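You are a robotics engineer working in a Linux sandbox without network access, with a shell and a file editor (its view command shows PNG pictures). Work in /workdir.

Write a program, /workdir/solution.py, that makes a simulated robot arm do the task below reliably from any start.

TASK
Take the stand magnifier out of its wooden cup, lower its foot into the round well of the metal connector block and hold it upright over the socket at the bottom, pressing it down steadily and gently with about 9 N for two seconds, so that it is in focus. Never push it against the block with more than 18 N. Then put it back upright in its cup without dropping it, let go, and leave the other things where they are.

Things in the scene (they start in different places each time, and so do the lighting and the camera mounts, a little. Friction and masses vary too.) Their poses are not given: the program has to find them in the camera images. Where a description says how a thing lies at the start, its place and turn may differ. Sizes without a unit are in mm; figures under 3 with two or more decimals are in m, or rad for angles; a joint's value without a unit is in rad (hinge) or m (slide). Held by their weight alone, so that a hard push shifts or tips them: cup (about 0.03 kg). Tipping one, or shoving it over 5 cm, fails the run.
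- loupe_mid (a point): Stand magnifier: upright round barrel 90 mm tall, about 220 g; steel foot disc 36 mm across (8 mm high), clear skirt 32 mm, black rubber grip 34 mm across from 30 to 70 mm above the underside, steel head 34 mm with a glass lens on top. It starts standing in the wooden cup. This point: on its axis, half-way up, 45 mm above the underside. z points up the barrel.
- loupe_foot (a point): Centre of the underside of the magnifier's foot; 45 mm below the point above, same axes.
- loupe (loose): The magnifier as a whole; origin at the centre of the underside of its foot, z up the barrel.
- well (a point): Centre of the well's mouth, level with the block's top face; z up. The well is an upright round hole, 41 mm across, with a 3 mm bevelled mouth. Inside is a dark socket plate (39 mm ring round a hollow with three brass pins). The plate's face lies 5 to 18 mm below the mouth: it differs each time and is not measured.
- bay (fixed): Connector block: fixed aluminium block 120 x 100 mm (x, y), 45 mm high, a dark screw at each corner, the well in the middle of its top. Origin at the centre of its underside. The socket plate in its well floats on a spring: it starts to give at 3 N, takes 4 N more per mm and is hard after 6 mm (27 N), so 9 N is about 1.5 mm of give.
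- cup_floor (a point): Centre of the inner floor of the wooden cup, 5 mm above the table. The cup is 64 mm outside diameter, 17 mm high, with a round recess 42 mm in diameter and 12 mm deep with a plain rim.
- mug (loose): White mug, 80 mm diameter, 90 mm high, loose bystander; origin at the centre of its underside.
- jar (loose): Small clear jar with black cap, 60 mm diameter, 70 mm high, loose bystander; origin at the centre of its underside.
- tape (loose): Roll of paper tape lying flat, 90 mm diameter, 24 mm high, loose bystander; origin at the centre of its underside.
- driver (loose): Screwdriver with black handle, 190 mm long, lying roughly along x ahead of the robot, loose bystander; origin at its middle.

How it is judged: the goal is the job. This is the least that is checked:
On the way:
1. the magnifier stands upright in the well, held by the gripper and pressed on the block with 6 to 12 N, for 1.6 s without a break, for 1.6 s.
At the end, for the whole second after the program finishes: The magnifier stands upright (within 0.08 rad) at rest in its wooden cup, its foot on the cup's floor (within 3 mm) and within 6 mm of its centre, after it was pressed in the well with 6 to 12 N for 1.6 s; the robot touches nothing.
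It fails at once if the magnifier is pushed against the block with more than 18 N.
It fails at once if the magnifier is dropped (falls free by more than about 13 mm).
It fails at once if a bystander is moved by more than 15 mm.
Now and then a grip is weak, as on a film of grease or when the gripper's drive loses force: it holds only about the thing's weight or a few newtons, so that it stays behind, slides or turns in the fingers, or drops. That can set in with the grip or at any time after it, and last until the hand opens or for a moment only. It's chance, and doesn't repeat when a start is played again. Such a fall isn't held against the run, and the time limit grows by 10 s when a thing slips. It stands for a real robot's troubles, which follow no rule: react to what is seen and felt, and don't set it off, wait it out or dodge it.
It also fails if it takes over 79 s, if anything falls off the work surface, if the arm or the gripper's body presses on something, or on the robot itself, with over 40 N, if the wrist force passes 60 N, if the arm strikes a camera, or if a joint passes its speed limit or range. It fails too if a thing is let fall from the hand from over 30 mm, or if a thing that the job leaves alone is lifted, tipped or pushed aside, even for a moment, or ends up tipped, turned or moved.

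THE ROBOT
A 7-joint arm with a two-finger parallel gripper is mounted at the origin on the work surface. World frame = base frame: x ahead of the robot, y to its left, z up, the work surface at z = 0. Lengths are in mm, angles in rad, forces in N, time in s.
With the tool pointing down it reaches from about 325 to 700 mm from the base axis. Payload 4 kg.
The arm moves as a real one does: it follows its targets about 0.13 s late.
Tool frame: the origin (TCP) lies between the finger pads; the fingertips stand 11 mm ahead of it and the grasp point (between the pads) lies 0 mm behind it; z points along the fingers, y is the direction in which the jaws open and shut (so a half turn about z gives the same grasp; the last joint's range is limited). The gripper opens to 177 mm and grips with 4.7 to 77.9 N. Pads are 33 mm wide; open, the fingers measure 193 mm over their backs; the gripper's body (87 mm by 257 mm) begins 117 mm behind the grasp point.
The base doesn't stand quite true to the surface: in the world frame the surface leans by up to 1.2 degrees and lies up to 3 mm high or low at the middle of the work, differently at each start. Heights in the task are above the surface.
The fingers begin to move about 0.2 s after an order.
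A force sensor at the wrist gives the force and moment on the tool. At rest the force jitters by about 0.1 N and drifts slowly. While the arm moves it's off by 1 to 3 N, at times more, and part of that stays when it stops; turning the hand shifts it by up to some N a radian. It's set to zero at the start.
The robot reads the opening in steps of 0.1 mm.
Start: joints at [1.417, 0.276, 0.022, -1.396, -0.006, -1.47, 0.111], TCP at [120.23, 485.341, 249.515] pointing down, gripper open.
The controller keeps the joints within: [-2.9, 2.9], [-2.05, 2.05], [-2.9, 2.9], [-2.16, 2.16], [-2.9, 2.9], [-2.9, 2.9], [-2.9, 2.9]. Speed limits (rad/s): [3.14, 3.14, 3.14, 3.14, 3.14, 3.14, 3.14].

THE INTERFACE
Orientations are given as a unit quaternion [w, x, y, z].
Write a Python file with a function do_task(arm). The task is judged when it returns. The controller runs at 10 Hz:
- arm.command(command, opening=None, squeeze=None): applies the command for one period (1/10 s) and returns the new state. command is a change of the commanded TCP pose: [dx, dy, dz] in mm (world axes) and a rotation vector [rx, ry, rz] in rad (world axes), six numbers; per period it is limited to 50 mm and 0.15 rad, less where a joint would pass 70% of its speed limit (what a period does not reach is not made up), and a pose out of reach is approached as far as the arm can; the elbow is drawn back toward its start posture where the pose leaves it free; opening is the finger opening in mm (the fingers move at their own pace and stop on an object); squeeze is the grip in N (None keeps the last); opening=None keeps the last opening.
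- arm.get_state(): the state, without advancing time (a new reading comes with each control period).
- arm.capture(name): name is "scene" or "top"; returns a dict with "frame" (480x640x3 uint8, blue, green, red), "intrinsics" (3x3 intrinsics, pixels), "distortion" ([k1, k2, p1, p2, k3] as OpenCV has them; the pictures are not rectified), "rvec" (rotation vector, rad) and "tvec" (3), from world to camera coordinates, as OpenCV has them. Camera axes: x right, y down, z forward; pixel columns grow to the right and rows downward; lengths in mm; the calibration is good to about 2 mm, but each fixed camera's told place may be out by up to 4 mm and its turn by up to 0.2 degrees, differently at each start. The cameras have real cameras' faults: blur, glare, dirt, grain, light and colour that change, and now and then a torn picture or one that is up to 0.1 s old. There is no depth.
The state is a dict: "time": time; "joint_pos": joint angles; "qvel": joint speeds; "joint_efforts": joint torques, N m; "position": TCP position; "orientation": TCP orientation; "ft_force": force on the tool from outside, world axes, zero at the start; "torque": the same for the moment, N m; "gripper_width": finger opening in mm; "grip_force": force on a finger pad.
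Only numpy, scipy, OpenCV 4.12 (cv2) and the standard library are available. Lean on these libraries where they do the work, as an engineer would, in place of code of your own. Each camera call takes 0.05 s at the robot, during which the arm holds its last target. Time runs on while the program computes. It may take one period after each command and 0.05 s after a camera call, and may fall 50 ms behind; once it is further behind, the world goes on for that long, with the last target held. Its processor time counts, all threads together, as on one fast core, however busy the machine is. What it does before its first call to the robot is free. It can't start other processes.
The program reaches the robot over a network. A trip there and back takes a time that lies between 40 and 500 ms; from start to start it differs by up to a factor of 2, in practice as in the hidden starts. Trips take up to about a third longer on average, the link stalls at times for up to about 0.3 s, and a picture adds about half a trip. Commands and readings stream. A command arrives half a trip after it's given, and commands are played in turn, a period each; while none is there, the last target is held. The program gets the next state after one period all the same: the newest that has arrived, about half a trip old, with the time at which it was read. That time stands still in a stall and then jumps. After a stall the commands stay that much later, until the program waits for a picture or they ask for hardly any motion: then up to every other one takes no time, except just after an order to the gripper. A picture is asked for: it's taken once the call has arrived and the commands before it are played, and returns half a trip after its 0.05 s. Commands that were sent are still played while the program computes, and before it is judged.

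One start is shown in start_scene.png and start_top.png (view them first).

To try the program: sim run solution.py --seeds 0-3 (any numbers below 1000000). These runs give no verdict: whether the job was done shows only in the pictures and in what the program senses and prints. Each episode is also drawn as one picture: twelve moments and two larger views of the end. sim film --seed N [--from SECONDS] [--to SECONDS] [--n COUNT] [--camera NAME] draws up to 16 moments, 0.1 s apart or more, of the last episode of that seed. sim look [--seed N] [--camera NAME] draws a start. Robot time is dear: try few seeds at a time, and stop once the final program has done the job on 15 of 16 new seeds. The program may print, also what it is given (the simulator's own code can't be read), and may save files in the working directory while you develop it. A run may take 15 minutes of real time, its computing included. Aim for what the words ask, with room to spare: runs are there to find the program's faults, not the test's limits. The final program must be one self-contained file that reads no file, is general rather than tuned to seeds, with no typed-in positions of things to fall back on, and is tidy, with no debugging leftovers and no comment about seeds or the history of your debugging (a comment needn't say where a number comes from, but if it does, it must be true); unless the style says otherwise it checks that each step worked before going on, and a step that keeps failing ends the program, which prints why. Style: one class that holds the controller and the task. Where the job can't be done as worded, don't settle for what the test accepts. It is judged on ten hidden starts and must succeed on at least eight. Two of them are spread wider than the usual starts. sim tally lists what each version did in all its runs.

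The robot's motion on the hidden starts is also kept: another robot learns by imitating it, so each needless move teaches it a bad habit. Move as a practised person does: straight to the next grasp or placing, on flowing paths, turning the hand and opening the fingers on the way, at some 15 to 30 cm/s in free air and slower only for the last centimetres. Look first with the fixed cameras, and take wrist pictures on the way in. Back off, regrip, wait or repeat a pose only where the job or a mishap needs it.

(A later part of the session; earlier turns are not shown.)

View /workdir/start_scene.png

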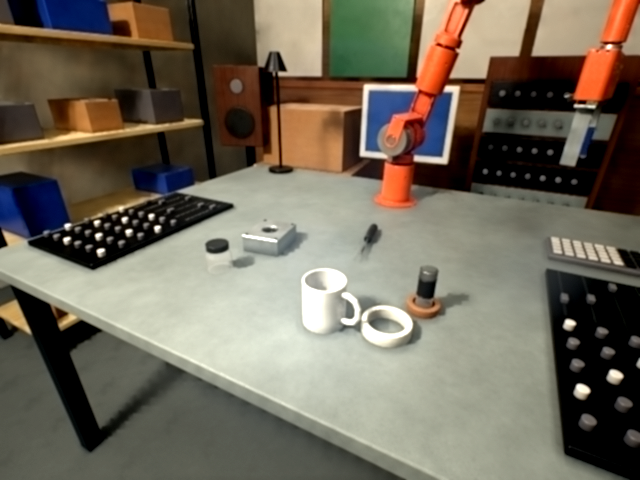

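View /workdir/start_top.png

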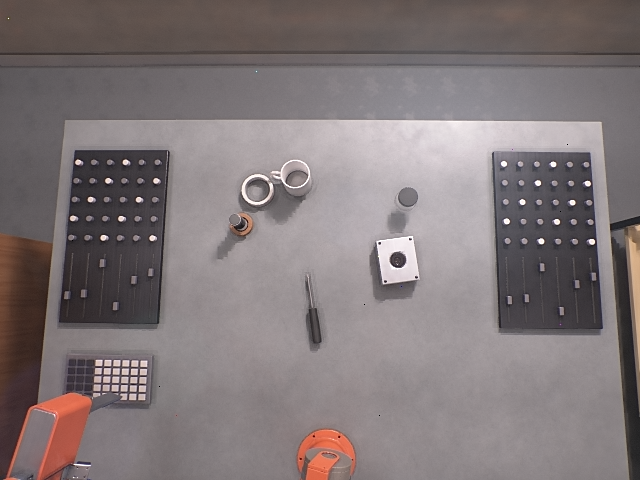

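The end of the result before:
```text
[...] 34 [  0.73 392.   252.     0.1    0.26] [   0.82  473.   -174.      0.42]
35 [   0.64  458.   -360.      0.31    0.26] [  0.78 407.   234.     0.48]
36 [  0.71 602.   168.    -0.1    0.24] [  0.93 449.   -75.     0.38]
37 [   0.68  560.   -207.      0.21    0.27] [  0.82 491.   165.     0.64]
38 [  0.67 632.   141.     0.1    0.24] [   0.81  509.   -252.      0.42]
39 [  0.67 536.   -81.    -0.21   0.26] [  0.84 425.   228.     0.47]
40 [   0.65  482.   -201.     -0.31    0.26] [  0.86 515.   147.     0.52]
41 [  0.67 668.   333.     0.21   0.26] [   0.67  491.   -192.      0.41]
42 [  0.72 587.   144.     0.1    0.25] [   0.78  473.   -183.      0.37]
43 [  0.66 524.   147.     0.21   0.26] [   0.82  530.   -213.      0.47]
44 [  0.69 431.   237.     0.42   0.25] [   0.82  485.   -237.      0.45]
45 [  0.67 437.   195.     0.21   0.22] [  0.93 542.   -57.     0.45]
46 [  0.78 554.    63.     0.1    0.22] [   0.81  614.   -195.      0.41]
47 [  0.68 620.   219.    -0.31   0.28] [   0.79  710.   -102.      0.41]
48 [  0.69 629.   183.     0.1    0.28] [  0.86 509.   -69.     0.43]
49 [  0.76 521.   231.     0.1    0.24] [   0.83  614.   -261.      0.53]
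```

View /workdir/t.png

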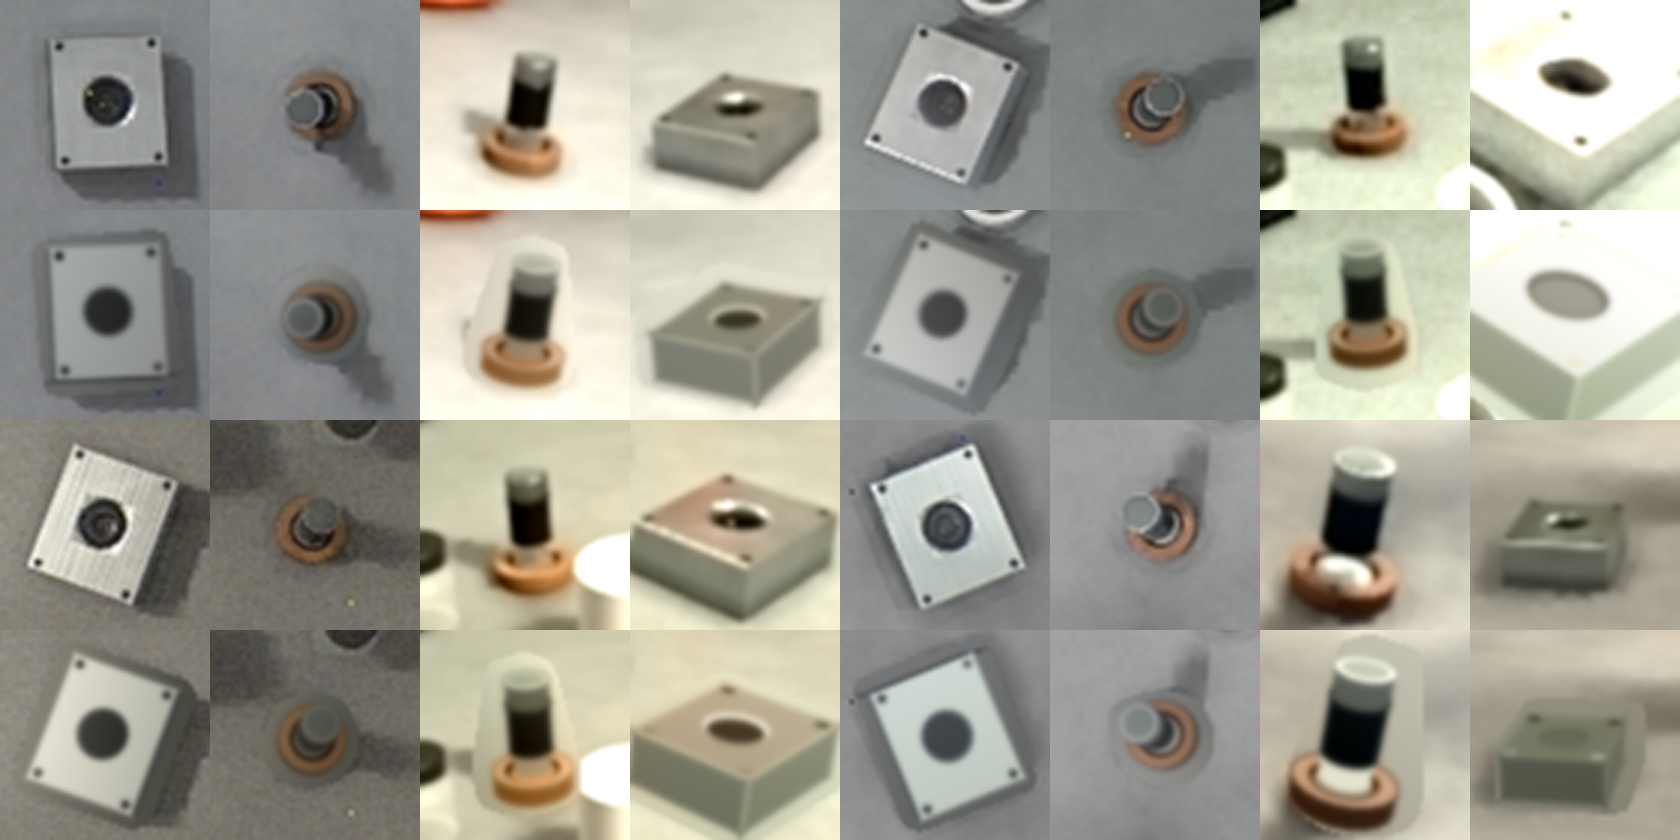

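```bash
cd /workdir; cat vis.py > exp.py; cat >> exp.py <<'E'
import pickle,time
from scipy.spatial.transform import Rotation as Rot
np.set_printoptions(precision=2,suppress=True,linewidth=200)
def do_task(arm):
    top=arm.capture('top');sc=arm.capture('scene');pics=[top,sc];log=[]
    b,_=find_block(top);c,_=find_cup(top);e=eye(top)-[b[1],b[2],45]
    xb,sb=fit(top,lambda x:[p+[x[0],x[1],45] for p in block_parts(x[2],e,52,42)],b[1:],[1,1,.02],.45)
    L=cup_parts()+loupe_parts()
    xc,s=fit(top,lambda x:[p+[x[0],x[1],5] for p in L],c[1:],[1,1],.45)
    print(xb,xc)
    st=arm.get_state();P=st['position'].copy();R=Rot.from_quat(st['orientation'],scalar_first=True);n=0
    def step(p,r=None,tag='',**k):
        nonlocal P,R,st,n
        r=R if r is None else r
        st=arm.command(np.r_[p-P,(r*R.inv()).as_rotvec()],**k);P=np.array(p,float);R=r;n+=1
        log.append((tag,P.copy(),st))
    def go(p,T,r=None,tag='',**k):
        p0=P.copy();r0=R;rv=np.zeros(3) if r is None else (r*R.inv()).as_rotvec()
        N=int(T*10)
        for i in range(1,N+1):
            s=i/N;s=s*s*(3-2*s);step(p0+(np.array(p)-p0)*s,Rot.from_rotvec(rv*s)*r0,tag,**(k if i==1 else {}))
    def snap():
        for nme in('scene','top'):
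            q=arm.capture(nme);q['state']=arm.get_state();pics.append(q)
    d=np.r_[xb[:2],0]-eye(sc);d[2]=0;d/=np.linalg.norm(d);y=np.cross(UP,d);z=-UP
    G=Rot.from_matrix(np.c_[np.cross(y,z),y,z])
    go([*xc,140],3,G,'app',opening=60);go([*xc,55],1,tag='down');go(P,.5,tag='rest');snap()
    go(P,1.2,tag='close',opening=0,squeeze=25);snap()
    go([*xc,125],1,tag='lift');go(P,.4,tag='rest');go([*xb[:2],125],2,tag='carry');go([*xb[:2],108],.6,tag='low');go(P,.6,tag='rest');snap()
    def touch(tag,v,lim):
        f0=st['ft_force'].copy()
        for i in range(150):
            step(P-UP*v,tag=tag)
            if np.linalg.norm(st['ft_force']-f0)>lim:break
        go(P,1,tag='hold')
    touch('well',.3,5);snap()
    go([*xb[:2],108],1,tag='up');go([xb[0]+12,xb[1],104],.6,tag='side');go(P,.5,tag='rest')
    touch('rim',.15,3)
    go([*P[:2],125],.6,tag='up');go([*xc,125],2,tag='carry');go([*xc,75],1,tag='low');go(P,.5,tag='rest');touch('cup',.5,3)
    go(P,.8,tag='open',opening=60);go([*xc,150],1,tag='up');snap()
    pickle.dump((pics,log,xb,xc),open('data/e_%d.pkl'%time.time_ns(),'wb'))
E
sim run exp.py --seeds 0; cat > pl.py <<'E'
import pickle,glob,numpy as np
np.set_printoptions(precision=2,suppress=True,linewidth=200)
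pics,log,xb,xc=pickle.load(open(sorted(glob.glob('data/e_*'))[-1],'rb'))
for t,P,s in log:
    print(t,'%.2f'%s['time'],P,s['position']-P,s['ft_force'],s['torque']*1000//1,'%.1f %.1f'%(s['gripper_width'],s['grip_force']))
E
python3 pl.py > o.txt; head -c 29000 o.txt
```

```text
seed 0: ran (42.06 s, 0.11 s of it while the program computed)
  peaks (forces smoothed over 0.04 s; joint_speed as a share of its limit): {'wrist_N': 12.58, 'joint_speed': 0.31}
  printed:
    [647.5  271.89  -0.39] [ 583.31 -185.72]
seed 0 drawn, picture: /workdir/pics/film_5_0.png
1 run
app 0.51 [118.7  484.81 246.87] [-1.52  2.19  0.34] [-0.07 -0.1  -0.18] [-10.   2.   5.] 177.4 0.0
app 0.61 [123.12 478.43 245.86] [-5.94  8.58  1.37] [-0.04 -0.02  0.23] [-7.  8. -3.] 177.4 0.0
app 0.71 [130.23 468.17 244.22] [-10.98  16.86   3.6 ] [-1.59  0.3   0.36] [64. 60. -1.] 176.7 0.0
app 0.81 [139.83 454.31 242.01] [-14.59  23.65   5.42] [-1.18  0.08 -0.18] [32. 14.  3.] 162.0 0.0
app 0.91 [151.71 437.17 239.28] [-19.59  31.68   7.29] [-0.3   0.1  -0.74] [55. 13. -5.] 142.6 0.0
app 1.01 [165.66 417.04 236.07] [-25.43  39.76   8.76] [ 0.31  1.06 -0.62] [44. 45. -7.] 122.7 0.0
app 1.12 [181.47 394.22 232.43] [-28.87  45.21   9.93] [-1.1   1.38 -0.06] [23. 21. 17.] 101.1 0.0
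app 1.21 [198.94 369.   228.41] [-33.98  52.92  11.33] [ 1.11  1.84 -0.56] [ 23.  27. -10.] 82.7 0.0
app 1.32 [217.87 341.69 224.06] [-36.17  56.49  12.05] [-1.7   0.46 -0.95] [52. 20. -7.] 63.9 0.0
app 1.42 [238.03 312.59 219.42] [-39.1   61.11  12.9 ] [-0.53  0.37 -1.59] [ 26.  12. -11.] 60.5 0.0
app 1.52 [259.23 282.   214.55] [-41.59  65.05  13.61] [ 1.19  1.74 -0.34] [25.  1.  1.] 60.0 0.0
app 1.61 [281.26 250.2  209.48] [-45.36  70.76  14.57] [0.62 2.19 1.19] [ -6. -12.  -4.] 60.0 0.0
app 1.72 [303.91 217.51 204.27] [-45.25  70.96  14.61] [ 1.67  2.17 -0.33] [  6. -37.  -4.] 60.0 0.0
app 1.81 [326.97 184.23 198.96] [-48.33  75.59  15.32] [ 0.28  0.85 -1.25] [ -7. -22.  -7.] 60.0 0.0
app 1.92 [350.24 150.64 193.61] [-47.37  74.32  15.76] [ 2.49 -0.45  1.16] [-22. -33.   4.] 60.0 0.0
app 2.01 [373.52 117.05 188.26] [-49.55  77.82  16.77] [ 2.25 -1.34  0.53] [-31. -21.   1.] 60.0 0.0
app 2.11 [396.58  83.77 182.95] [-51.62  76.54  15.24] [ 1.4  -0.32 -0.02] [-42. -33.  -6.] 60.0 0.0
app 2.22 [419.23  51.08 177.74] [-50.79  72.74  14.39] [-0.3  -2.31  0.39] [-46. -38.  -1.] 60.0 0.0
app 2.31 [441.26  19.28 172.67] [-51.72  74.55  14.72] [1.57 0.48 1.88] [-55. -80. -24.] 60.0 0.0
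app 2.42 [462.46 -11.31 167.8 ] [-48.43  70.06  14.13] [ 2.4  -0.75 -0.05] [-55. -81.  -8.] 60.0 0.0
app 2.52 [482.62 -40.41 163.16] [-46.49  67.48  13.87] [ 0.78 -1.97 -0.67] [-68. -80.  -6.] 60.0 0.0
app 2.61 [501.55 -67.72 158.81] [-45.39  65.99  13.93] [ 1.77 -1.84 -0.85] [-33. -88. -27.] 60.0 0.0
app 2.72 [519.02 -92.94 154.79] [-39.32  57.68  13.29] [ 2.94  0.56 -2.01] [-81. -80. -21.] 60.0 0.0
app 2.82 [ 534.83 -115.76  151.15] [-35.88  52.64  12.62] [ 2.72 -1.29 -0.17] [-84. -77. -26.] 60.0 0.0
app 2.92 [ 548.78 -135.89  147.94] [-32.21  46.79  11.79] [ 4.   -1.97 -0.57] [-75. -90. -16.] 60.0 0.0
app 3.01 [ 560.66 -153.03  145.21] [-29.36  42.13  11.12] [ 0.42 -4.29  0.24] [-104.  -91.   -8.] 60.0 0.0
app 3.12 [ 570.26 -166.89  143.  ] [-23.6   32.73   9.7 ] [ 3.24 -2.2  -0.82] [ -91. -101.  -20.] 60.0 0.0
app 3.21 [ 577.37 -177.15  141.37] [-19.65  25.62   8.64] [ 2.16 -3.47 -0.22] [-123. -116.  -34.] 60.0 0.0
app 3.31 [ 581.79 -183.53  140.35] [-13.86  17.3    7.11] [ 3.77 -3.67 -0.61] [-115. -121.  -21.] 60.0 0.0
app 3.41 [ 583.31 -185.72  140.  ] [-7.62  8.02  5.57] [ 1.54 -3.3   0.05] [-138.  -93.  -15.] 60.0 0.0
down 3.51 [ 583.31 -185.72  137.62] [-2.12  0.87  6.56] [ 3.23 -2.55 -0.97] [-149. -123.  -38.] 60.0 0.0
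down 3.62 [ 583.31 -185.72  131.16] [ 1.26 -1.85 11.71] [ 2.51 -3.15 -0.77] [-144. -120.  -28.] 60.0 0.0
down 3.71 [ 583.31 -185.72  121.64] [ 1.83 -1.65 19.62] [ 2.19 -2.88 -0.36] [-108.  -80.  -35.] 60.0 0.0
down 3.81 [ 583.31 -185.72  110.08] [ 3.55 -0.96 26.78] [ 2.85 -3.07  0.04] [-126.  -92.  -31.] 60.0 0.0
down 3.92 [ 583.31 -185.72   97.5 ] [ 4.29  1.04 29.21] [ 3.04 -1.34 -0.76] [   8. -116.  -34.] 60.0 0.0
down 4.01 [ 583.31 -185.72   84.92] [ 3.74 -0.   31.35] [ 2.42 -1.67 -0.03] [-109.  -73.  -27.] 60.0 0.0
down 4.11 [ 583.31 -185.72   73.36] [ 3.39 -0.7  30.5 ] [ 3.07 -2.82  0.53] [-96. -98. -14.] 60.0 0.0
down 4.22 [ 583.31 -185.72   63.84] [ 3.16 -1.19 26.42] [ 3.   -3.37  0.7 ] [ -93. -105.  -36.] 60.0 0.0
down 4.32 [ 583.31 -185.72   57.38] [ 3.01 -1.46 21.23] [ 2.34 -2.24 -0.33] [-94. -73. -25.] 60.0 0.0
down 4.42 [ 583.31 -185.72   55.  ] [ 2.9  -1.58 13.82] [ 1.64 -1.91 -0.31] [-79. -94. -14.] 60.0 0.0
rest 4.52 [ 583.31 -185.72   55.  ] [ 2.83 -1.61  6.89] [ 2.34 -2.51 -0.85] [-99. -81. -36.] 60.0 0.0
rest 4.61 [ 583.31 -185.72   55.  ] [ 2.9  -1.67  3.68] [ 2.16 -2.19 -0.22] [-81. -63.  -6.] 60.0 0.0
rest 4.72 [ 583.31 -185.72   55.  ] [ 2.81 -1.72  1.73] [ 2.28 -2.51  0.14] [-90. -93. -35.] 60.0 0.0
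rest 4.82 [ 583.31 -185.72   55.  ] [ 2.49 -1.65  0.29] [ 2.43 -2.53 -0.34] [-110.  -98.  -13.] 60.0 0.0
rest 4.91 [ 583.31 -185.72   55.  ] [ 2.24 -1.54 -0.38] [ 2.65 -2.51 -0.56] [-98. -76. -28.] 60.0 0.0
close 5.38 [ 583.31 -185.72   55.  ] [ 3.01 -1.65  2.13] [ 2.48 -2.4   0.07] [-90. -69. -26.] 60.0 0.0
close 5.48 [ 583.31 -185.72   55.  ] [ 3.04 -1.59  2.19] [ 2.35 -2.55 -0.06] [-96. -85. -18.] 60.0 0.0
close 5.58 [ 583.31 -185.72   55.  ] [ 3.05 -1.61  2.24] [ 2.33 -2.68 -0.07] [-101.  -80.  -17.] 58.5 0.0
close 5.68 [ 583.31 -185.72   55.  ] [ 3.05 -1.65  2.29] [ 2.49 -2.65  0.11] [-99. -75. -24.] 43.1 0.0
close 5.78 [ 583.31 -185.72   55.  ] [ 2.86 -1.35  2.34] [ 2.46 -2.26  0.88] [ 39. -83. -31.] 33.4 24.9
close 5.88 [ 583.31 -185.72   55.  ] [ 2.87 -1.37  2.35] [ 2.24 -2.17  0.72] [ 78. -52. -25.] 33.4 24.9
close 5.97 [ 583.31 -185.72   55.  ] [ 2.89 -1.36  2.35] [ 2.1  -1.86  0.93] [122. -16. -34.] 33.4 24.9
close 6.08 [ 583.31 -185.72   55.  ] [ 2.9  -1.38  2.35] [ 2.06 -1.56  0.85] [152.  30. -36.] 33.4 24.9
close 6.17 [ 583.31 -185.72   55.  ] [ 2.91 -1.39  2.34] [ 1.66 -1.5   1.28] [210.  52. -29.] 33.4 24.9
close 6.28 [ 583.31 -185.72   55.  ] [ 2.95 -1.46  2.34] [ 1.87 -1.49  1.29] [234.  74. -16.] 33.4 24.9
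close 6.38 [ 583.31 -185.72   55.  ] [ 2.98 -1.5   2.35] [ 1.89 -1.43  1.19] [247.  69. -30.] 33.4 24.9
close 6.48 [ 583.31 -185.72   55.  ] [ 3.01 -1.57  2.35] [ 1.78 -1.38  1.4 ] [243.  83. -32.] 33.4 24.9
lift 6.91 [ 583.31 -185.72   56.96] [ 3.06 -1.63  0.38] [ 1.62 -1.12  1.63] [280. 101. -25.] 33.4 24.9
lift 7.02 [ 583.31 -185.72   62.28] [ 3.12 -1.81 -4.87] [ 2.17 -2.04 -2.06] [-27. -68. -30.] 33.4 24.9
lift 7.12 [ 583.31 -185.72   70.12] [  3.34  -2.12 -11.41] [ 2.32 -1.97 -2.4 ] [ -66. -102.  -33.] 33.4 24.9
lift 7.22 [ 583.31 -185.72   79.64] [  1.87  -1.68 -16.44] [ 2.06 -1.71 -3.37] [-69. -84. -31.] 33.4 24.9
lift 7.32 [ 583.31 -185.72   90.  ] [  1.04  -1.42 -18.36] [ 2.55 -2.08 -2.68] [-82. -59. -18.] 33.4 24.9
lift 7.41 [ 583.31 -185.72  100.36] [  2.19  -1.63 -19.46] [ 2.01 -1.79 -2.3 ] [ -88. -111.  -35.] 33.4 24.9
lift 7.52 [ 583.31 -185.72  109.88] [  2.72  -1.66 -17.59] [ 2.67 -2.35 -2.61] [ -79. -109.  -19.] 33.4 24.9
lift 7.62 [ 583.31 -185.72  117.72] [  3.02  -1.73 -15.96] [ 2.56 -2.43 -2.94] [ -95. -118.  -37.] 33.4 24.9
lift 7.72 [ 583.31 -185.72  123.04] [  2.99  -1.64 -12.53] [ 2.52 -1.94 -2.79] [-86. -94. -17.] 33.4 24.9
lift 7.82 [ 583.31 -185.72  125.  ] [ 3.14 -1.72 -6.62] [ 2.74 -2.08 -2.34] [ -98. -100.  -30.] 33.4 24.9
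rest 7.92 [ 583.31 -185.72  125.  ] [ 3.19 -1.74 -1.13] [ 2.42 -1.15 -1.67] [ -84. -111.  -29.] 33.4 24.9
rest 8.01 [ 583.31 -185.72  125.  ] [ 3.12 -1.71  1.3 ] [ 2.18 -2.69 -2.1 ] [-82. -98. -27.] 33.4 24.9
rest 8.12 [ 583.31 -185.72  125.  ] [ 2.96 -1.62  1.95] [ 2.37 -2.13 -2.4 ] [ -69. -104.  -27.] 33.4 24.9
rest 8.22 [ 583.31 -185.72  125.  ] [ 3.16 -1.66  2.22] [ 2.28 -2.34 -2.25] [-75. -99. -41.] 33.4 24.9
carry 8.31 [ 583.77 -182.41  125.  ] [ 2.98 -5.06  2.49] [ 2.19 -2.57 -2.18] [-75. -95. -35.] 33.4 24.9
carry 8.41 [ 585.11 -172.91  125.  ] [  2.01 -14.45   2.88] [ 2.03 -2.89 -2.31] [-120.  -88.  -29.] 33.4 24.9
carry 8.51 [ 587.21 -157.92  125.  ] [  0.69 -27.93   3.58] [ 2.55 -1.88 -2.37] [-121. -123.  -34.] 33.4 24.9
carry 8.60 [ 589.98 -138.13  125.  ] [ -1.97 -43.58   3.42] [ 2.25 -5.83 -2.72] [-417.  -17.  -24.] 33.4 24.9
carry 8.71 [ 593.34 -114.22  125.  ] [ -3.77 -50.41   2.84] [ 2.32 -4.49 -1.3 ] [-140.  -66.  -20.] 33.4 24.9
carry 8.81 [597.17 -86.88 125.  ] [ -4.61 -57.99   2.7 ] [ 2.78 -2.89 -3.33] [-146.  -93.  -11.] 33.4 24.9
carry 8.92 [601.39 -56.79 125.  ] [ -5.08 -62.87   2.78] [ 1.55 -3.09 -1.31] [-168.  -82.  -29.] 33.4 24.9
carry 9.01 [605.9  -24.64 125.  ] [ -6.02 -70.6    2.81] [ 2.59 -3.21 -1.11] [-150.  -75.  -23.] 33.4 24.9
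carry 9.10 [610.61   8.88 125.  ] [ -6.77 -77.3    2.78] [ 1.49 -3.53 -2.31] [-135. -111.  -34.] 33.4 24.9
carry 9.21 [615.4   43.08 125.  ] [ -7.25 -77.29   2.85] [ 0.85 -4.53 -4.85] [-105.  -61.  -22.] 33.4 24.9
carry 9.31 [620.2   77.29 125.  ] [ -8.33 -78.38   4.53] [ 1.96 -4.1  -3.  ] [-117.  -79.  -34.] 33.4 24.9
carry 9.40 [624.9  110.81 125.  ] [ -8.87 -80.12   4.81] [ 0.58 -3.23 -0.51] [-135.  -72.  -27.] 33.4 24.9
carry 9.45 [629.41 142.96 125.  ] [-11.   -94.47   4.9 ] [ 2.88 -2.7  -1.01] [-111. -117.  -26.] 33.4 24.9
carry 9.62 [633.63 173.05 125.  ] [ -7.38 -67.88   5.01] [ 4.89 -2.46 -1.38] [-90. -94. -32.] 33.4 24.9
carry 9.71 [637.47 200.39 125.  ] [ -7.04 -65.47   5.02] [ 1.61 -2.45 -3.21] [-63. -72. -39.] 33.4 24.9
carry 9.81 [640.82 224.3  125.  ] [ -5.58 -58.51   5.03] [ 2.05 -2.63 -2.59] [-53. -76. -32.] 33.4 24.9
carry 9.92 [643.6  244.09 125.  ] [ -4.03 -47.85   5.06] [ 2.14 -1.17 -3.59] [-20. -96. -34.] 33.4 24.9
carry 10.01 [645.7  259.08 125.  ] [ -3.22 -40.23   5.02] [ 1.4  -0.52 -4.13] [-19. -99. -24.] 33.4 24.9
carry 10.11 [647.03 268.57 125.  ] [ -1.9  -28.86   4.97] [ 2.84 -2.37 -2.79] [  4. -91. -22.] 33.4 24.9
carry 10.21 [647.5  271.89 125.  ] [ -0.36 -15.97   4.9 ] [ 1.4  -1.06 -2.78] [ 14. -92. -39.] 33.4 24.9
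low 10.31 [647.5  271.89 123.74] [ 0.95 -5.33  6.01] [ 2.3  -2.1  -2.24] [ 44. -80. -28.] 33.4 24.9
low 10.41 [647.5  271.89 120.59] [ 2.01 -1.44  8.3 ] [ 1.97 -1.55 -2.13] [  -3. -113.  -26.] 33.4 24.9
low 10.51 [647.5  271.89 116.5 ] [ 2.53 -1.38 10.67] [ 2.68 -2.71 -2.02] [ -95. -134.  -11.] 33.4 24.9
low 10.62 [647.5  271.89 112.41] [ 2.8  -1.18 12.63] [ 2.48 -3.09 -1.66] [-96. -66. -23.] 33.4 24.9
low 10.71 [647.5  271.89 109.26] [ 3.98 -0.03 12.3 ] [ 3.11 -2.33 -1.42] [  12. -173.  -16.] 33.4 24.9
low 10.81 [647.5  271.89 108.  ] [ 3.67 -0.87  8.79] [ 2.04 -3.3  -2.24] [-100.  -93.  -14.] 33.4 24.9
rest 10.92 [647.5  271.89 108.  ] [ 3.55 -1.64  4.91] [ 3.   -2.69 -2.87] [-83. -94. -38.] 33.4 24.9
rest 11.01 [647.5  271.89 108.  ] [ 3.36 -1.72  3.18] [ 2.59 -2.48 -2.9 ] [ -77. -100.  -45.] 33.4 24.9
rest 11.12 [647.5  271.89 108.  ] [ 3.34 -1.81  2.63] [ 2.09 -2.75 -2.72] [-90. -90. -28.] 33.4 24.9
rest 11.21 [647.5  271.89 108.  ] [ 3.3  -1.85  2.51] [ 2.27 -2.39 -2.81] [-83. -95. -31.] 33.4 24.9
rest 11.31 [647.5  271.89 108.  ] [ 3.26 -1.88  2.45] [ 2.09 -2.59 -2.82] [-97. -89. -19.] 33.4 24.9
rest 11.41 [647.5  271.89 108.  ] [ 3.22 -1.9   2.41] [ 2.29 -2.8  -2.7 ] [-90. -79. -22.] 33.4 24.9
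well 11.88 [647.5  271.89 107.7 ] [ 3.08 -1.68  2.67] [ 2.25 -2.6  -2.74] [ -84. -109.  -32.] 33.4 24.9
well 11.98 [647.5  271.89 107.4 ] [ 2.99 -1.67  2.81] [ 2.7  -2.62 -2.53] [-99. -93. -23.] 33.4 24.9
well 12.07 [647.5  271.89 107.1 ] [ 3.04 -1.59  2.78] [ 2.51 -2.35 -2.74] [-82. -89. -33.] 33.4 24.9
well 12.18 [647.5  271.89 106.8 ] [ 3.   -1.54  2.78] [ 2.48 -2.4  -2.62] [-82. -94. -28.] 33.4 24.9
well 12.28 [647.5  271.89 106.5 ] [ 3.03 -1.66  2.84] [ 2.32 -2.43 -2.67] [-83. -79. -27.] 33.4 24.9
well 12.38 [647.5  271.89 106.2 ] [ 3.05 -1.68  2.85] [ 2.15 -1.99 -2.31] [-81. -92. -29.] 33.4 24.9
well 12.47 [647.5  271.89 105.9 ] [ 3.05 -1.7   2.89] [ 2.14 -2.17 -2.1 ] [ -77. -101.  -21.] 33.4 24.9
well 12.57 [647.5  271.89 105.6 ] [ 3.08 -1.71  2.91] [ 2.57 -2.16 -2.2 ] [-69. -98. -26.] 33.4 24.9
well 12.68 [647.5  271.89 105.3 ] [ 3.07 -1.73  2.88] [ 2.51 -2.35 -2.51] [ -79. -101.  -33.] 33.4 24.9
well 12.78 [647.5  271.89 105.  ] [ 3.09 -1.76  2.89] [ 2.47 -2.11 -2.15] [ -72. -108.  -24.] 33.4 24.9
well 12.88 [647.5  271.89 104.7 ] [ 3.06 -1.69  2.89] [ 2.56 -2.19 -2.13] [ -74. -104.  -37.] 33.4 24.9
well 12.98 [647.5  271.89 104.4 ] [ 3.03 -1.61  2.89] [ 2.59 -2.55 -2.07] [ -91. -111.  -27.] 33.4 24.9
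well 13.07 [647.5  271.89 104.1 ] [ 3.05 -1.64  2.92] [ 2.98 -2.42 -2.41] [ -79. -116.  -46.] 33.4 24.9
well 13.17 [647.5  271.89 103.8 ] [ 3.   -1.58  2.93] [ 2.51 -2.27 -1.97] [-80. -99. -20.] 33.4 24.9
well 13.28 [647.5  271.89 103.5 ] [ 3.01 -1.6   2.9 ] [ 2.47 -2.61 -2.66] [-95. -96. -22.] 33.4 24.9
well 13.38 [647.5  271.89 103.2 ] [ 3.04 -1.64  2.89] [ 2.42 -2.55 -2.47] [-78. -81. -20.] 33.4 24.9
well 13.48 [647.5  271.89 102.9 ] [ 3.05 -1.68  2.88] [ 1.84 -2.18 -2.29] [-77. -74. -27.] 33.4 24.9
well 13.57 [647.5  271.89 102.6 ] [ 3.07 -1.71  2.92] [ 2.24 -2.58 -2.46] [-79. -91. -27.] 33.4 24.9
well 13.68 [647.5  271.89 102.3 ] [ 3.09 -1.74  2.94] [ 2.27 -2.45 -2.27] [-83. -85. -32.] 33.4 24.9
well 13.78 [647.5  271.89 102.  ] [ 3.04 -1.66  2.89] [ 2.46 -2.29 -2.21] [-71. -91. -28.] 33.4 24.9
well 13.88 [647.5  271.89 101.7 ] [ 3.07 -1.71  2.91] [ 2.4  -2.45 -2.49] [ -78. -103.  -33.] 33.4 24.9
well 13.98 [647.5  271.89 101.4 ] [ 3.08 -1.74  2.91] [ 2.11 -2.31 -1.82] [ -67. -101.  -34.] 33.4 24.9
well 14.08 [647.5  271.89 101.1 ] [ 3.06 -1.71  2.92] [ 2.18 -2.2  -1.95] [-79. -91. -29.] 33.4 24.9
well 14.18 [647.5  271.89 100.8 ] [ 3.03 -1.61  2.91] [ 2.33 -2.26 -2.05] [-76. -90. -20.] 33.4 24.9
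well 14.28 [647.5  271.89 100.5 ] [ 3.03 -1.62  2.94] [ 2.26 -2.42 -2.17] [-65. -86. -20.] 33.4 24.9
well 14.38 [647.5  271.89 100.2 ] [ 3.01 -1.58  2.94] [ 2.26 -2.52 -2.02] [-77. -88. -26.] 33.4 24.9
well 14.48 [647.5  271.89  99.9 ] [ 3.   -1.57  2.9 ] [ 2.29 -2.49 -2.17] [-93. -82. -26.] 33.4 24.9
well 14.57 [647.5  271.89  99.6 ] [ 3.01 -1.6   2.92] [ 2.33 -2.66 -2.06] [-86. -82. -38.] 33.4 24.9
well 14.67 [647.5  271.89  99.3 ] [ 3.03 -1.64  2.96] [ 2.39 -2.68 -2.24] [-87. -96. -24.] 33.4 24.9
well 14.78 [647.5  271.89  99.  ] [ 3.06 -1.68  2.94] [ 2.55 -2.52 -2.36] [-76. -95. -34.] 33.4 24.9
well 14.88 [647.5  271.89  98.7 ] [ 3.06 -1.72  2.92] [ 2.24 -2.75 -2.57] [-87. -95. -18.] 33.4 24.9
well 14.97 [647.5  271.89  98.4 ] [ 3.07 -1.75  2.94] [ 2.34 -2.39 -2.43] [-82. -76. -24.] 33.4 24.9
well 15.07 [647.5  271.89  98.1 ] [ 3.04 -1.68  2.97] [ 2.24 -2.38 -2.28] [-85. -74. -25.] 33.4 24.9
well 15.18 [647.5  271.89  97.8 ] [ 3.05 -1.7   2.95] [ 2.16 -2.49 -2.01] [-103.  -71.  -29.] 33.4 24.9
well 15.28 [647.5  271.89  97.5 ] [ 3.06 -1.72  2.96] [ 2.39 -2.72 -2.23] [-89. -67. -35.] 33.4 24.9
well 15.38 [647.5  271.89  97.2 ] [ 3.06 -1.76  2.94] [ 2.07 -2.89 -2.37] [-100.  -66.  -20.] 33.4 24.9
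well 15.48 [647.5  271.89  96.9 ] [ 3.04 -1.65  2.94] [ 1.84 -2.52 -2.14] [-93. -57. -24.] 33.4 24.9
well 15.58 [647.5  271.89  96.6 ] [ 3.04 -1.59  2.94] [ 2.36 -2.88 -2.38] [-107.  -80.  -29.] 33.4 24.9
well 15.68 [647.5  271.89  96.3 ] [ 3.04 -1.64  2.97] [ 2.9  -2.69 -2.31] [-89. -87. -44.] 33.4 24.9
well 15.77 [647.5  271.89  96.  ] [ 3.02 -1.55  2.98] [ 2.75 -2.56 -2.23] [ -73. -101.  -36.] 33.4 24.9
well 15.88 [647.5  271.89  95.7 ] [ 3.03 -1.58  2.97] [ 2.46 -2.43 -2.2 ] [-86. -93.  -8.] 33.4 24.9
well 15.98 [647.5  271.89  95.4 ] [ 3.03 -1.61  2.94] [ 2.54 -1.98 -2.46] [-58. -88. -17.] 33.4 24.9
well 16.07 [647.5  271.89  95.1 ] [ 3.04 -1.65  2.95] [ 2.41 -2.26 -2.16] [-70. -90. -28.] 33.4 24.9
well 16.18 [647.5  271.89  94.8 ] [ 3.04 -1.68  2.97] [ 2.28 -2.26 -2.26] [-68. -98. -35.] 33.4 24.9
well 16.27 [647.5  271.89  94.5 ] [ 3.05 -1.72  2.99] [ 2.36 -2.66 -2.07] [-67. -80. -32.] 33.4 24.9
well 16.38 [647.5  271.89  94.2 ] [ 3.06 -1.75  2.96] [ 1.84 -2.65 -2.34] [-77. -76. -16.] 33.4 24.9
well 16.40 [647.5  271.89  93.9 ] [ 3.05 -1.73  3.19] [ 1.77 -2.69 -2.21] [-96. -66. -18.] 33.4 24.9
well 16.58 [647.5  271.89  93.6 ] [ 3.05 -1.68  2.98] [ 2.49 -2.26 -2.31] [-85. -93. -28.] 33.4 24.9
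well 16.68 [647.5  271.89  93.3 ] [ 3.05 -1.7   3.06] [ 2.1  -2.11 -2.52] [-80. -74. -24.] 33.4 24.9
well 16.77 [647.5  271.89  93.  ] [ 3.06 -1.73  3.11] [ 2.27 -2.21 -2.37] [-87. -74. -13.] 33.4 24.9
well 16.88 [647.5  271.89  92.7 ] [ 3.07 -1.76  3.11] [ 2.56 -2.23 -2.37] [-93. -74. -34.] 33.4 24.9
well 16.98 [647.5  271.89  92.4 ] [ 3.05 -1.7   3.09] [ 2.78 -2.46 -2.11] [-101.  -90.  -27.] 33.4 24.9
well 17.08 [647.5  271.89  92.1 ] [ 3.04 -1.61  3.09] [ 2.62 -2.5  -1.82] [-86. -81. -26.] 33.4 24.9
well 17.18 [647.5  271.89  91.8 ] [ 3.04 -1.62  3.12] [ 2.42 -2.34 -2.14] [-84. -85. -15.] 33.4 24.9
well 17.27 [647.5  271.89  91.5 ] [ 3.03 -1.57  3.12] [ 2.63 -2.49 -2.39] [ -89. -109.  -36.] 33.4 24.9
well 17.38 [647.5  271.89  91.2 ] [ 3.01 -1.56  3.09] [ 2.7  -2.86 -2.42] [-95. -96. -21.] 33.4 24.9
well 17.48 [647.5  271.89  90.9 ] [ 3.02 -1.59  3.09] [ 2.39 -2.85 -2.83] [-99. -91. -24.] 33.4 24.9
well 17.57 [647.5  271.89  90.6 ] [ 3.03 -1.63  3.13] [ 2.2  -2.54 -3.23] [-88. -81. -23.] 33.4 24.9
well 17.68 [647.5  271.89  90.3 ] [ 3.04 -1.65  3.09] [ 1.76 -2.62 -2.77] [-103.  -76.  -20.] 33.4 24.9
well 17.78 [647.5  271.89  90.  ] [ 3.05 -1.69  3.09] [ 2.03 -2.57 -2.55] [-92. -82. -33.] 33.4 24.9
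well 17.88 [647.5  271.89  89.7 ] [ 3.06 -1.72  3.12] [ 2.17 -2.33 -2.8 ] [-92. -65. -22.] 33.4 24.9
well 17.98 [647.5  271.89  89.4 ] [ 3.07 -1.74  3.09] [ 2.03 -2.32 -2.46] [-85. -51. -28.] 33.4 24.9
well 18.07 [647.5  271.89  89.1 ] [ 3.04 -1.64  3.11] [ 2.64 -2.15 -2.13] [-72. -97. -27.] 33.4 24.9
well 18.18 [647.5  271.89  88.8 ] [ 3.06 -1.68  3.11] [ 2.74 -2.36 -2.6 ] [-79. -99. -28.] 33.4 24.9
well 18.27 [647.5  271.89  88.5 ] [ 3.06 -1.71  3.14] [ 2.34 -2.39 -2.59] [-86. -91. -18.] 33.4 24.9
well 18.38 [647.5  271.89  88.2 ] [ 3.06 -1.74  3.12] [ 2.37 -2.46 -2.09] [-92. -81. -29.] 33.4 24.9
well 18.48 [647.5  271.89  87.9 ] [ 3.08 -1.77  3.09] [ 2.43 -2.87 -2.39] [-91. -83. -21.] 33.4 24.9
well 18.58 [647.5  271.89  87.6 ] [ 3.06 -1.73  3.09] [ 2.5  -2.68 -1.96] [-88. -96. -22.] 33.4 24.9
well 18.68 [647.5  271.89  87.3 ] [ 3.04 -1.61  3.1 ] [ 2.21 -2.31 -2.18] [-77. -77. -18.] 33.4 24.9
well 18.77 [647.5  271.89  87.  ] [ 3.04 -1.61  3.13] [ 2.24 -2.49 -2.32] [-82. -87. -22.] 33.4 24.9
well 18.88 [647.5  271.89  86.7 ] [ 3.03 -1.61  3.12] [ 2.37 -2.45 -2.49] [-84. -97. -25.] 33.4 24.9
well 18.98 [647.5  271.89  86.4 ] [ 3.01 -1.55  3.08] [ 2.72 -2.81 -2.54] [ -73. -105.  -37.] 33.4 24.9
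well 19.08 [647.5  271.89  86.1 ] [ 3.01 -1.59  3.08] [ 2.51 -2.7  -2.45] [ -94. -107.  -25.] 33.4 24.9
well 19.18 [647.5  271.89  85.8 ] [ 3.03 -1.62  3.11] [ 2.52 -2.25 -2.27] [-73. -97. -25.] 33.4 24.9
well 19.27 [647.5  271.89  85.5 ] [ 3.03 -1.63  3.14] [ 2.42 -2.36 -2.46] [ -82. -110.  -40.] 33.4 24.9
well 19.38 [647.5  271.89  85.2 ] [ 3.04 -1.66  3.12] [ 2.13 -2.52 -2.78] [-74. -87. -35.] 33.4 24.9
well 19.48 [647.5  271.89  84.9 ] [ 3.06 -1.7   3.09] [ 2.32 -2.32 -2.77] [-79. -89. -17.] 33.4 24.9
well 19.57 [647.5  271.89  84.6 ] [ 3.06 -1.72  3.11] [ 2.86 -2.21 -2.3 ] [ -77. -113.  -33.] 33.4 24.9
well 19.68 [647.5  271.89  84.3 ] [ 3.07 -1.74  3.11] [ 2.48 -2.24 -2.33] [-68. -93. -17.] 33.4 24.9
well 19.77 [647.5  271.89  84.  ] [ 3.06 -1.74  3.11] [ 2.43 -2.33 -2.07] [ -93. -103.  -21.] 33.4 24.9
well 19.88 [647.5  271.89  83.7 ] [ 3.05 -1.67  3.1 ] [ 2.16 -2.46 -2.29] [-66. -97. -32.] 33.4 24.9
well 19.98 [647.5  271.89  83.4 ] [ 3.06 -1.72  3.09] [ 2.33 -2.51 -2.1 ] [-75. -92. -15.] 33.4 24.9
well 20.07 [647.5  271.89  83.1 ] [ 3.06 -1.73  3.11] [ 2.63 -2.05 -2.14] [-59. -95. -28.] 33.4 24.9
well 20.18 [647.5  271.89  82.8 ] [ 3.07 -1.76  3.09] [ 2.58 -2.3  -2.11] [-78. -98. -31.] 33.4 24.9
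well 20.28 [647.5  271.89  82.5 ] [ 3.03 -1.6   3.09] [ 2.27 -2.57 -2.13] [ -83. -112.  -21.] 33.4 24.9
well 20.38 [647.5  271.89  82.2 ] [ 3.02 -1.58  3.12] [ 2.53 -2.66 -2.27] [-82. -98. -25.] 33.4 24.9
well 20.48 [647.5  271.89  81.9 ] [ 3.03 -1.61  3.09] [ 2.69 -2.54 -2.38] [-96. -98. -34.] 33.4 24.9
well 20.58 [647.5  271.89  81.6 ] [ 3.07 -1.62  3.3 ] [ 2.55 -2.24 -0.92] [-47. -25. -27.] 33.4 24.9
well 20.67 [647.5  271.89  81.3 ] [ 3.06 -1.63  3.57] [ 2.71 -2.32 -0.42] [-30. -26. -27.] 33.4 24.9
well 20.78 [647.5  271.89  81.  ] [ 3.07 -1.64  3.76] [ 2.32 -2.44  0.62] [ -7. -15. -24.] 33.4 24.9
well 20.88 [647.5  271.89  80.7 ] [ 3.07 -1.64  3.82] [ 2.51 -2.52  1.65] [ 17.   9. -23.] 33.4 24.9
well 20.98 [647.5  271.89  80.4 ] [ 3.08 -1.65  3.83] [ 2.12 -2.37  2.77] [ 80.  56. -20.] 33.4 24.9
hold 21.07 [647.5  271.89  80.4 ] [ 3.09 -1.66  3.59] [ 2.36 -2.    3.35] [103.  73. -12.] 33.4 24.9
hold 21.18 [647.5  271.89  80.4 ] [ 3.08 -1.66  3.31] [ 2.   -1.76  4.72] [109.  84. -26.] 33.4 24.9
hold 21.27 [647.5  271.89  80.4 ] [ 3.09 -1.66  3.15] [ 2.17 -1.73  5.46] [135.  88. -18.] 33.4 24.9
hold 21.38 [647.5  271.89  80.4 ] [ 3.1  -1.68  3.06] [ 1.91 -1.67  5.53] [149. 108. -32.] 33.4 24.9
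hold 21.48 [647.5  271.89  80.4 ] [ 3.1  -1.67  3.07] [ 1.92 -1.61  5.82] [142. 102. -15.] 33.4 24.9
hold 21.57 [647.5  271.89  80.4 ] [ 3.1  -1.69  3.06] [ 2.19 -1.48  5.66] [159. 103. -24.] 33.4 24.9
hold 21.68 [647.5  271.89  80.4 ] [ 3.1  -1.69  3.06] [ 2.05 -1.61  5.45] [157.  94. -15.] 33.4 24.9
hold 21.77 [647.5  271.89  80.4 ] [ 3.09 -1.69  3.07] [ 1.95 -1.78  5.59] [166. 107. -33.] 33.4 24.9
hold 21.88 [647.5  271.89  80.4 ] [ 3.09 -1.68  3.07] [ 1.89 -1.63  6.03] [163. 109. -25.] 33.4 24.9
hold 21.98 [647.5  271.89  80.4 ] [ 3.1  -1.69  3.06] [ 1.93 -1.57  5.78] [178. 118. -27.] 33.4 24.9
up 22.65 [647.5  271.89  81.17] [ 3.1  -1.7   2.29] [ 1.95 -1.74  5.79] [169. 105. -35.] 33.4 24.9
up 22.76 [647.5  271.89  83.27] [ 3.09 -1.68  0.19] [ 1.62 -1.43  5.79] [184.  94. -28.] 33.4 24.9
up 22.86 [647.5  271.89  86.36] [ 3.1  -1.69 -2.9 ] [ 2.17 -1.47  5.62] [173. 108. -11.] 33.4 24.9
up 22.95 [647.5  271.89  90.12] [ 3.09 -1.69 -6.56] [ 1.95 -1.33  5.05] [194.  69. -26.] 33.4 24.9
up 23.05 [647.5  271.89  94.2 ] [ 2.76 -2.14 -9.32] [ 2.34 -2.1  -0.27] [  45. -194.  -33.] 33.4 24.9
up 23.16 [647.5  271.89  98.28] [  0.9   -3.4  -11.13] [ 1.48 -1.88 -2.33] [-81. -45. -30.] 33.4 24.9
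up 23.26 [647.5  271.89 102.04] [  1.39  -2.41 -10.73] [ 1.8  -2.25 -2.42] [-66. -84. -35.] 33.4 24.9
up 23.36 [647.5  271.89 105.13] [ 2.09 -1.32 -7.97] [ 2.52 -2.12 -2.38] [-82. -93. -26.] 33.4 24.9
up 23.45 [647.5  271.89 107.23] [ 2.33 -0.95 -5.32] [ 1.89 -2.19 -2.1 ] [ -70. -104.  -29.] 33.4 24.9
up 23.55 [647.5  271.89 108.  ] [ 2.57 -0.86 -2.22] [ 3.   -2.24 -2.2 ] [ -80. -110.  -29.] 33.4 24.9
side 23.66 [648.39 271.89 107.7 ] [ 1.72 -0.77  0.74] [ 1.93 -2.72 -2.57] [-99. -90. -23.] 33.4 24.9
side 23.74 [650.61 271.89 106.96] [-0.33 -0.89  2.6 ] [ 2.34 -2.34 -2.39] [-72. -81. -25.] 33.4 24.9
side 23.86 [653.5  271.89 106.  ] [-2.01 -1.12  5.22] [ 2.53 -2.26 -2.84] [-95. -53. -33.] 33.4 24.9
side 23.95 [656.39 271.89 105.04] [-2.46 -1.15  8.33] [ 3.   -2.5  -1.85] [-90. -67. -23.] 33.4 24.9
side 24.06 [658.61 271.89 104.3 ] [-1.91 -1.37  7.45] [ 2.09 -2.3  -3.22] [-97. -91. -42.] 33.4 24.9
side 24.06 [659.5  271.89 104.  ] [-2.8  -1.37  7.75] [ 2.09 -2.3  -3.22] [-97. -91. -42.] 33.4 24.9
rest 24.06 [659.5  271.89 104.  ] [-2.8  -1.37  7.75] [ 2.09 -2.3  -3.22] [-97. -91. -42.] 33.4 24.9
rest 24.36 [659.5  271.89 104.  ] [ 2.08 -1.77  3.08] [ 2.39 -2.56 -2.26] [ -86. -124.  -34.] 33.4 24.9
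rest 24.45 [659.5  271.89 104.  ] [ 2.31 -1.62  2.89] [ 2.14 -2.88 -2.11] [-88. -79. -23.] 33.4 24.9
rest 24.55 [659.5  271.89 104.  ] [ 2.83 -1.6   2.54] [ 2.52 -2.31 -2.34] [-73. -98. -23.] 33.4 24.9
rest 24.66 [659.5  271.89 104.  ] [ 3.   -1.65  2.37] [ 2.3  -1.82 -2.19] [-75. -95. -22.] 33.4 24.9
rim 24.75 [659.5  271.89 103.85] [ 3.03 -1.64  2.5 ] [ 1.97 -2.14 -2.13] [-59. -85. -35.] 33.4 24.9
rim 24.86 [659.5  271.89 103.7 ] [ 3.03 -1.63  2.61] [ 2.44 -2.02 -2.14] [-62. -97. -19.] 33.4 24.9
rim 24.95 [659.5  271.89 103.55] [ 3.04 -1.66  2.73] [ 2.28 -2.25 -2.27] [-65. -94. -26.] 33.4 24.9
rim 25.05 [659.5  271.89 103.4 ] [ 3.03 -1.68  2.83] [ 2.34 -2.25 -2.21] [-71. -82. -26.] 33.4 24.9
rim 25.15 [659.5  271.89 103.25] [ 3.03 -1.69  2.93] [ 2.18 -2.24 -2.38] [-69. -75. -17.] 33.4 24.9
rim 25.25 [659.5  271.89 103.1 ] [ 3.03 -1.7   3.04] [ 2.28 -2.42 -2.3 ] [-81. -84. -34.] 33.4 24.9
rim 25.36 [659.5  271.89 102.95] [ 3.01 -1.71  3.15] [ 2.24 -2.11 -2.4 ] [-76. -88. -35.] 33.4 24.9
rim 25.45 [659.5  271.89 102.8 ] [ 3.19 -1.63  3.25] [ 2.18 -2.18 -2.32] [-64. -90. -27.] 33.4 24.9
rim 25.56 [659.5  271.89 102.65] [ 3.52 -1.43  3.36] [ 2.01 -2.18 -2.39] [-66. -88. -21.] 33.4 24.9
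rim 25.66 [659.5  271.89 102.5 ] [ 3.74 -1.31  3.46] [ 2.28 -2.08 -2.11] [ -65. -103.  -21.] 33.4 24.9
rim 25.75 [659.5  271.89 102.35] [ 3.52 -1.36  3.25] [ 2.02 -2.39 -1.62] [-73. -94. -27.] 33.4 24.9
rim 25.78 [659.5  271.89 102.2 ] [ 3.44 -1.4   3.27] [ 2.36 -2.07 -1.84] [-87. -82. -30.] 33.4 24.9
rim 25.78 [659.5  271.89 102.05] [ 3.44 -1.4   3.42] [ 2.36 -2.07 -1.84] [-87. -82. -30.] 33.4 24.9
rim 26.06 [659.5  271.89 101.9 ] [ 3.1  -1.5   2.83] [ 2.16 -2.56 -1.51] [-84. -96. -37.] 33.4 24.9
rim 26.16 [659.5  271.89 101.75] [ 3.04 -1.51  2.73] [ 2.51 -2.79 -2.4 ] [ -85. -110.  -21.] 33.4 24.9
rim 26.25 [659.5  271.89 101.6 ] [ 3.02 -1.51  2.7 ] [ 2.49 -2.49 -2.  ] [-71. -91. -23.] 33.4 24.9
rim 26.36 [659.5  271.89 101.45] [ 3.   -1.47  2.68] [ 2.32 -2.71 -2.23] [-83. -97. -33.] 33.4 24.9
rim 26.45 [659.5  271.89 101.3 ] [ 3.   -1.47  2.71] [ 2.23 -2.68 -2.28] [-83. -87. -39.] 33.4 24.9
rim 26.55 [659.5  271.89 101.15] [ 2.99 -1.45  2.72] [ 2.25 -2.82 -2.53] [-87. -79. -20.] 33.4 24.9
rim 26.66 [659.5  271.89 101.  ] [ 2.98 -1.44  2.69] [ 2.17 -2.35 -2.01] [-91. -80. -10.] 33.4 24.9
rim 26.76 [659.5  271.89 100.85] [ 2.98 -1.42  2.7 ] [ 2.21 -2.98 -2.58] [-100.  -86.  -26.] 33.4 24.9
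rim 26.86 [659.5  271.89 100.7 ] [ 2.97 -1.41  2.7 ] [ 2.03 -2.76 -2.3 ] [-96. -93. -24.] 33.4 24.9
rim 26.92 [659.5  271.89 100.55] [ 2.97 -1.39  2.77] [ 2.24 -2.75 -2.45] [-95. -77. -29.] 33.4 24.9
rim 26.92 [659.5  271.89 100.4 ] [ 2.97 -1.39  2.92] [ 2.24 -2.75 -2.45] [-95. -77. -29.] 33.4 24.9
rim 27.16 [659.5  271.89 100.25] [ 2.96 -1.35  2.69] [ 2.36 -2.76 -2.47] [ -85. -105.  -32.] 33.4 24.9
rim 27.25 [659.5  271.89 100.1 ] [ 2.95 -1.34  2.72] [ 2.64 -2.73 -2.64] [ -76. -110.  -38.] 33.4 24.9
rim 27.34 [659.5  271.89  99.95] [ 2.95 -1.33  2.67] [ 2.65 -2.39 -2.4 ] [-68. -95. -24.] 33.4 24.9
rim 27.46 [659.5  271.89  99.8 ] [ 3.01 -1.47  2.66] [ 2.36 -2.52 -2.08] [-54. -81. -31.] 33.4 24.9
rim 27.54 [659.5  271.89  99.65] [ 3.08 -1.57  2.79] [ 2.51 -2.37 -1.74] [-54. -57. -16.] 33.4 24.9
rim 27.65 [659.5  271.89  99.5 ] [ 3.13 -1.6   2.93] [ 2.18 -2.27 -0.89] [  3.  -1. -14.] 33.4 24.9
rim 27.75 [659.5  271.89  99.35] [ 3.13 -1.62  3.06] [ 1.96 -2.17 -0.12] [ 49.  32. -13.] 33.4 24.9
rim 27.86 [659.5  271.89  99.2 ] [ 3.13 -1.64  3.18] [ 1.94 -2.07  0.77] [ 85.  47. -16.] 33.4 24.9
rim 27.96 [659.5  271.89  99.05] [ 3.11 -1.65  3.3 ] [ 1.69 -1.93  1.51] [139.  82.  -6.] 33.4 24.9
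hold 28.04 [659.5  271.89  99.05] [ 3.13 -1.67  3.3 ] [ 1.79 -1.81  2.8 ] [176. 104. -27.] 33.4 24.9
hold 28.16 [659.5  271.89  99.05] [ 3.12 -1.7   3.28] [ 1.66 -1.58  3.76] [243. 128. -20.] 33.4 24.9
hold 28.25 [659.5  271.89  99.05] [ 3.11 -1.7   3.27] [ 1.63 -1.64  4.23] [248. 146. -20.] 33.4 24.9
hold 28.35 [659.5  271.89  99.05] [ 3.1  -1.72  3.23] [ 1.44 -1.63  5.61] [296. 145. -15.] 33.4 24.9
hold 28.42 [659.5  271.89  99.05] [ 3.09 -1.71  3.23] [ 1.29 -1.24  6.21] [299. 149. -11.] 33.4 24.9
hold 28.42 [659.5  271.89  99.05] [ 3.09 -1.71  3.23] [ 1.29 -1.24  6.21] [299. 149. -11.] 33.4 24.9
hold 28.42 [659.5  271.89  99.05] [ 3.09 -1.71  3.23] [ 1.29 -1.24  6.21] [299. 149. -11.] 33.4 24.9
hold 28.74 [659.5  271.89  99.05] [ 3.1  -1.72  3.23] [ 1.44 -1.59  5.96] [305. 165. -15.] 33.4 24.9
hold 28.85 [659.5  271.89  99.05] [ 3.1  -1.72  3.23] [ 1.8  -1.4   5.91] [309. 166. -27.] 33.4 24.9
hold 28.96 [659.5  271.89  99.05] [ 3.1  -1.72  3.24] [ 1.66 -1.36  5.8 ] [289. 159. -20.] 33.4 24.9
up 29.06 [659.5  271.89 100.97] [ 3.1  -1.73  1.3 ] [ 1.47 -1.19  6.15] [296. 157. -26.] 33.4 24.9
up 29.16 [659.5  271.89 105.78] [ 3.1  -1.72 -3.5 ] [ 1.88 -1.6   6.09] [302. 154. -24.] 33.4 24.9
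up 29.26 [659.5  271.89 112.02] [ 3.1  -1.72 -9.74] [ 1.43 -1.15  5.86] [308. 154. -13.] 33.4 24.9
up 29.35 [659.5  271.89 118.27] [  3.13  -1.71 -15.92] [ 1.82 -1.18  1.48] [222.  67. -10.] 33.4 24.9
up 29.46 [659.5  271.89 123.08] [  1.18  -3.88 -17.66] [ 1.98 -2.5  -2.24] [-164. -111.  -18.] 33.4 24.9
up 29.56 [659.5  271.89 125.  ] [  1.18  -3.83 -14.52] [ 2.17 -2.11 -3.21] [-101.  -97.  -32.] 33.4 24.9
carry 29.66 [658.95 268.57 125.  ] [ 3.38  0.97 -8.85] [ 2.64 -2.45 -3.11] [-86. -83. -25.] 33.4 24.9
carry 29.76 [657.37 259.08 125.  ] [ 5.36 10.82 -3.06] [ 2.13 -1.43 -1.32] [-82. -97. -21.] 33.4 24.9
carry 29.86 [654.87 244.09 125.  ] [ 7.82 25.09  0.16] [ 2.26 -1.65 -2.91] [-59. -40. -24.] 33.4 24.9
carry 29.96 [651.58 224.3  125.  ] [10.56 40.54  2.79] [ 3.06 -0.87 -2.11] [  -4. -118.  -29.] 33.4 24.9
carry 30.06 [647.59 200.39 125.  ] [12.34 54.63  2.74] [ 2.05 -1.82 -2.16] [ 15. -82. -34.] 33.4 24.9
carry 30.15 [643.04 173.05 125.  ] [14.75 67.51  2.91] [ 1.25 -2.02 -1.92] [  -6. -106.  -36.] 33.4 24.9
carry 30.15 [638.03 142.96 125.  ] [19.76 97.6   2.91] [ 1.25 -2.02 -1.92] [  -6. -106.  -36.] 33.4 24.9
carry 30.34 [632.68 110.81 125.  ] [18.65 87.73  3.35] [ 2.99 -1.42 -3.58] [ -11. -110.  -36.] 33.4 24.9
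carry 30.45 [627.1   77.29 125.  ] [20.39 94.08  3.97] [ 3.14 -5.04 -2.96] [-430
```

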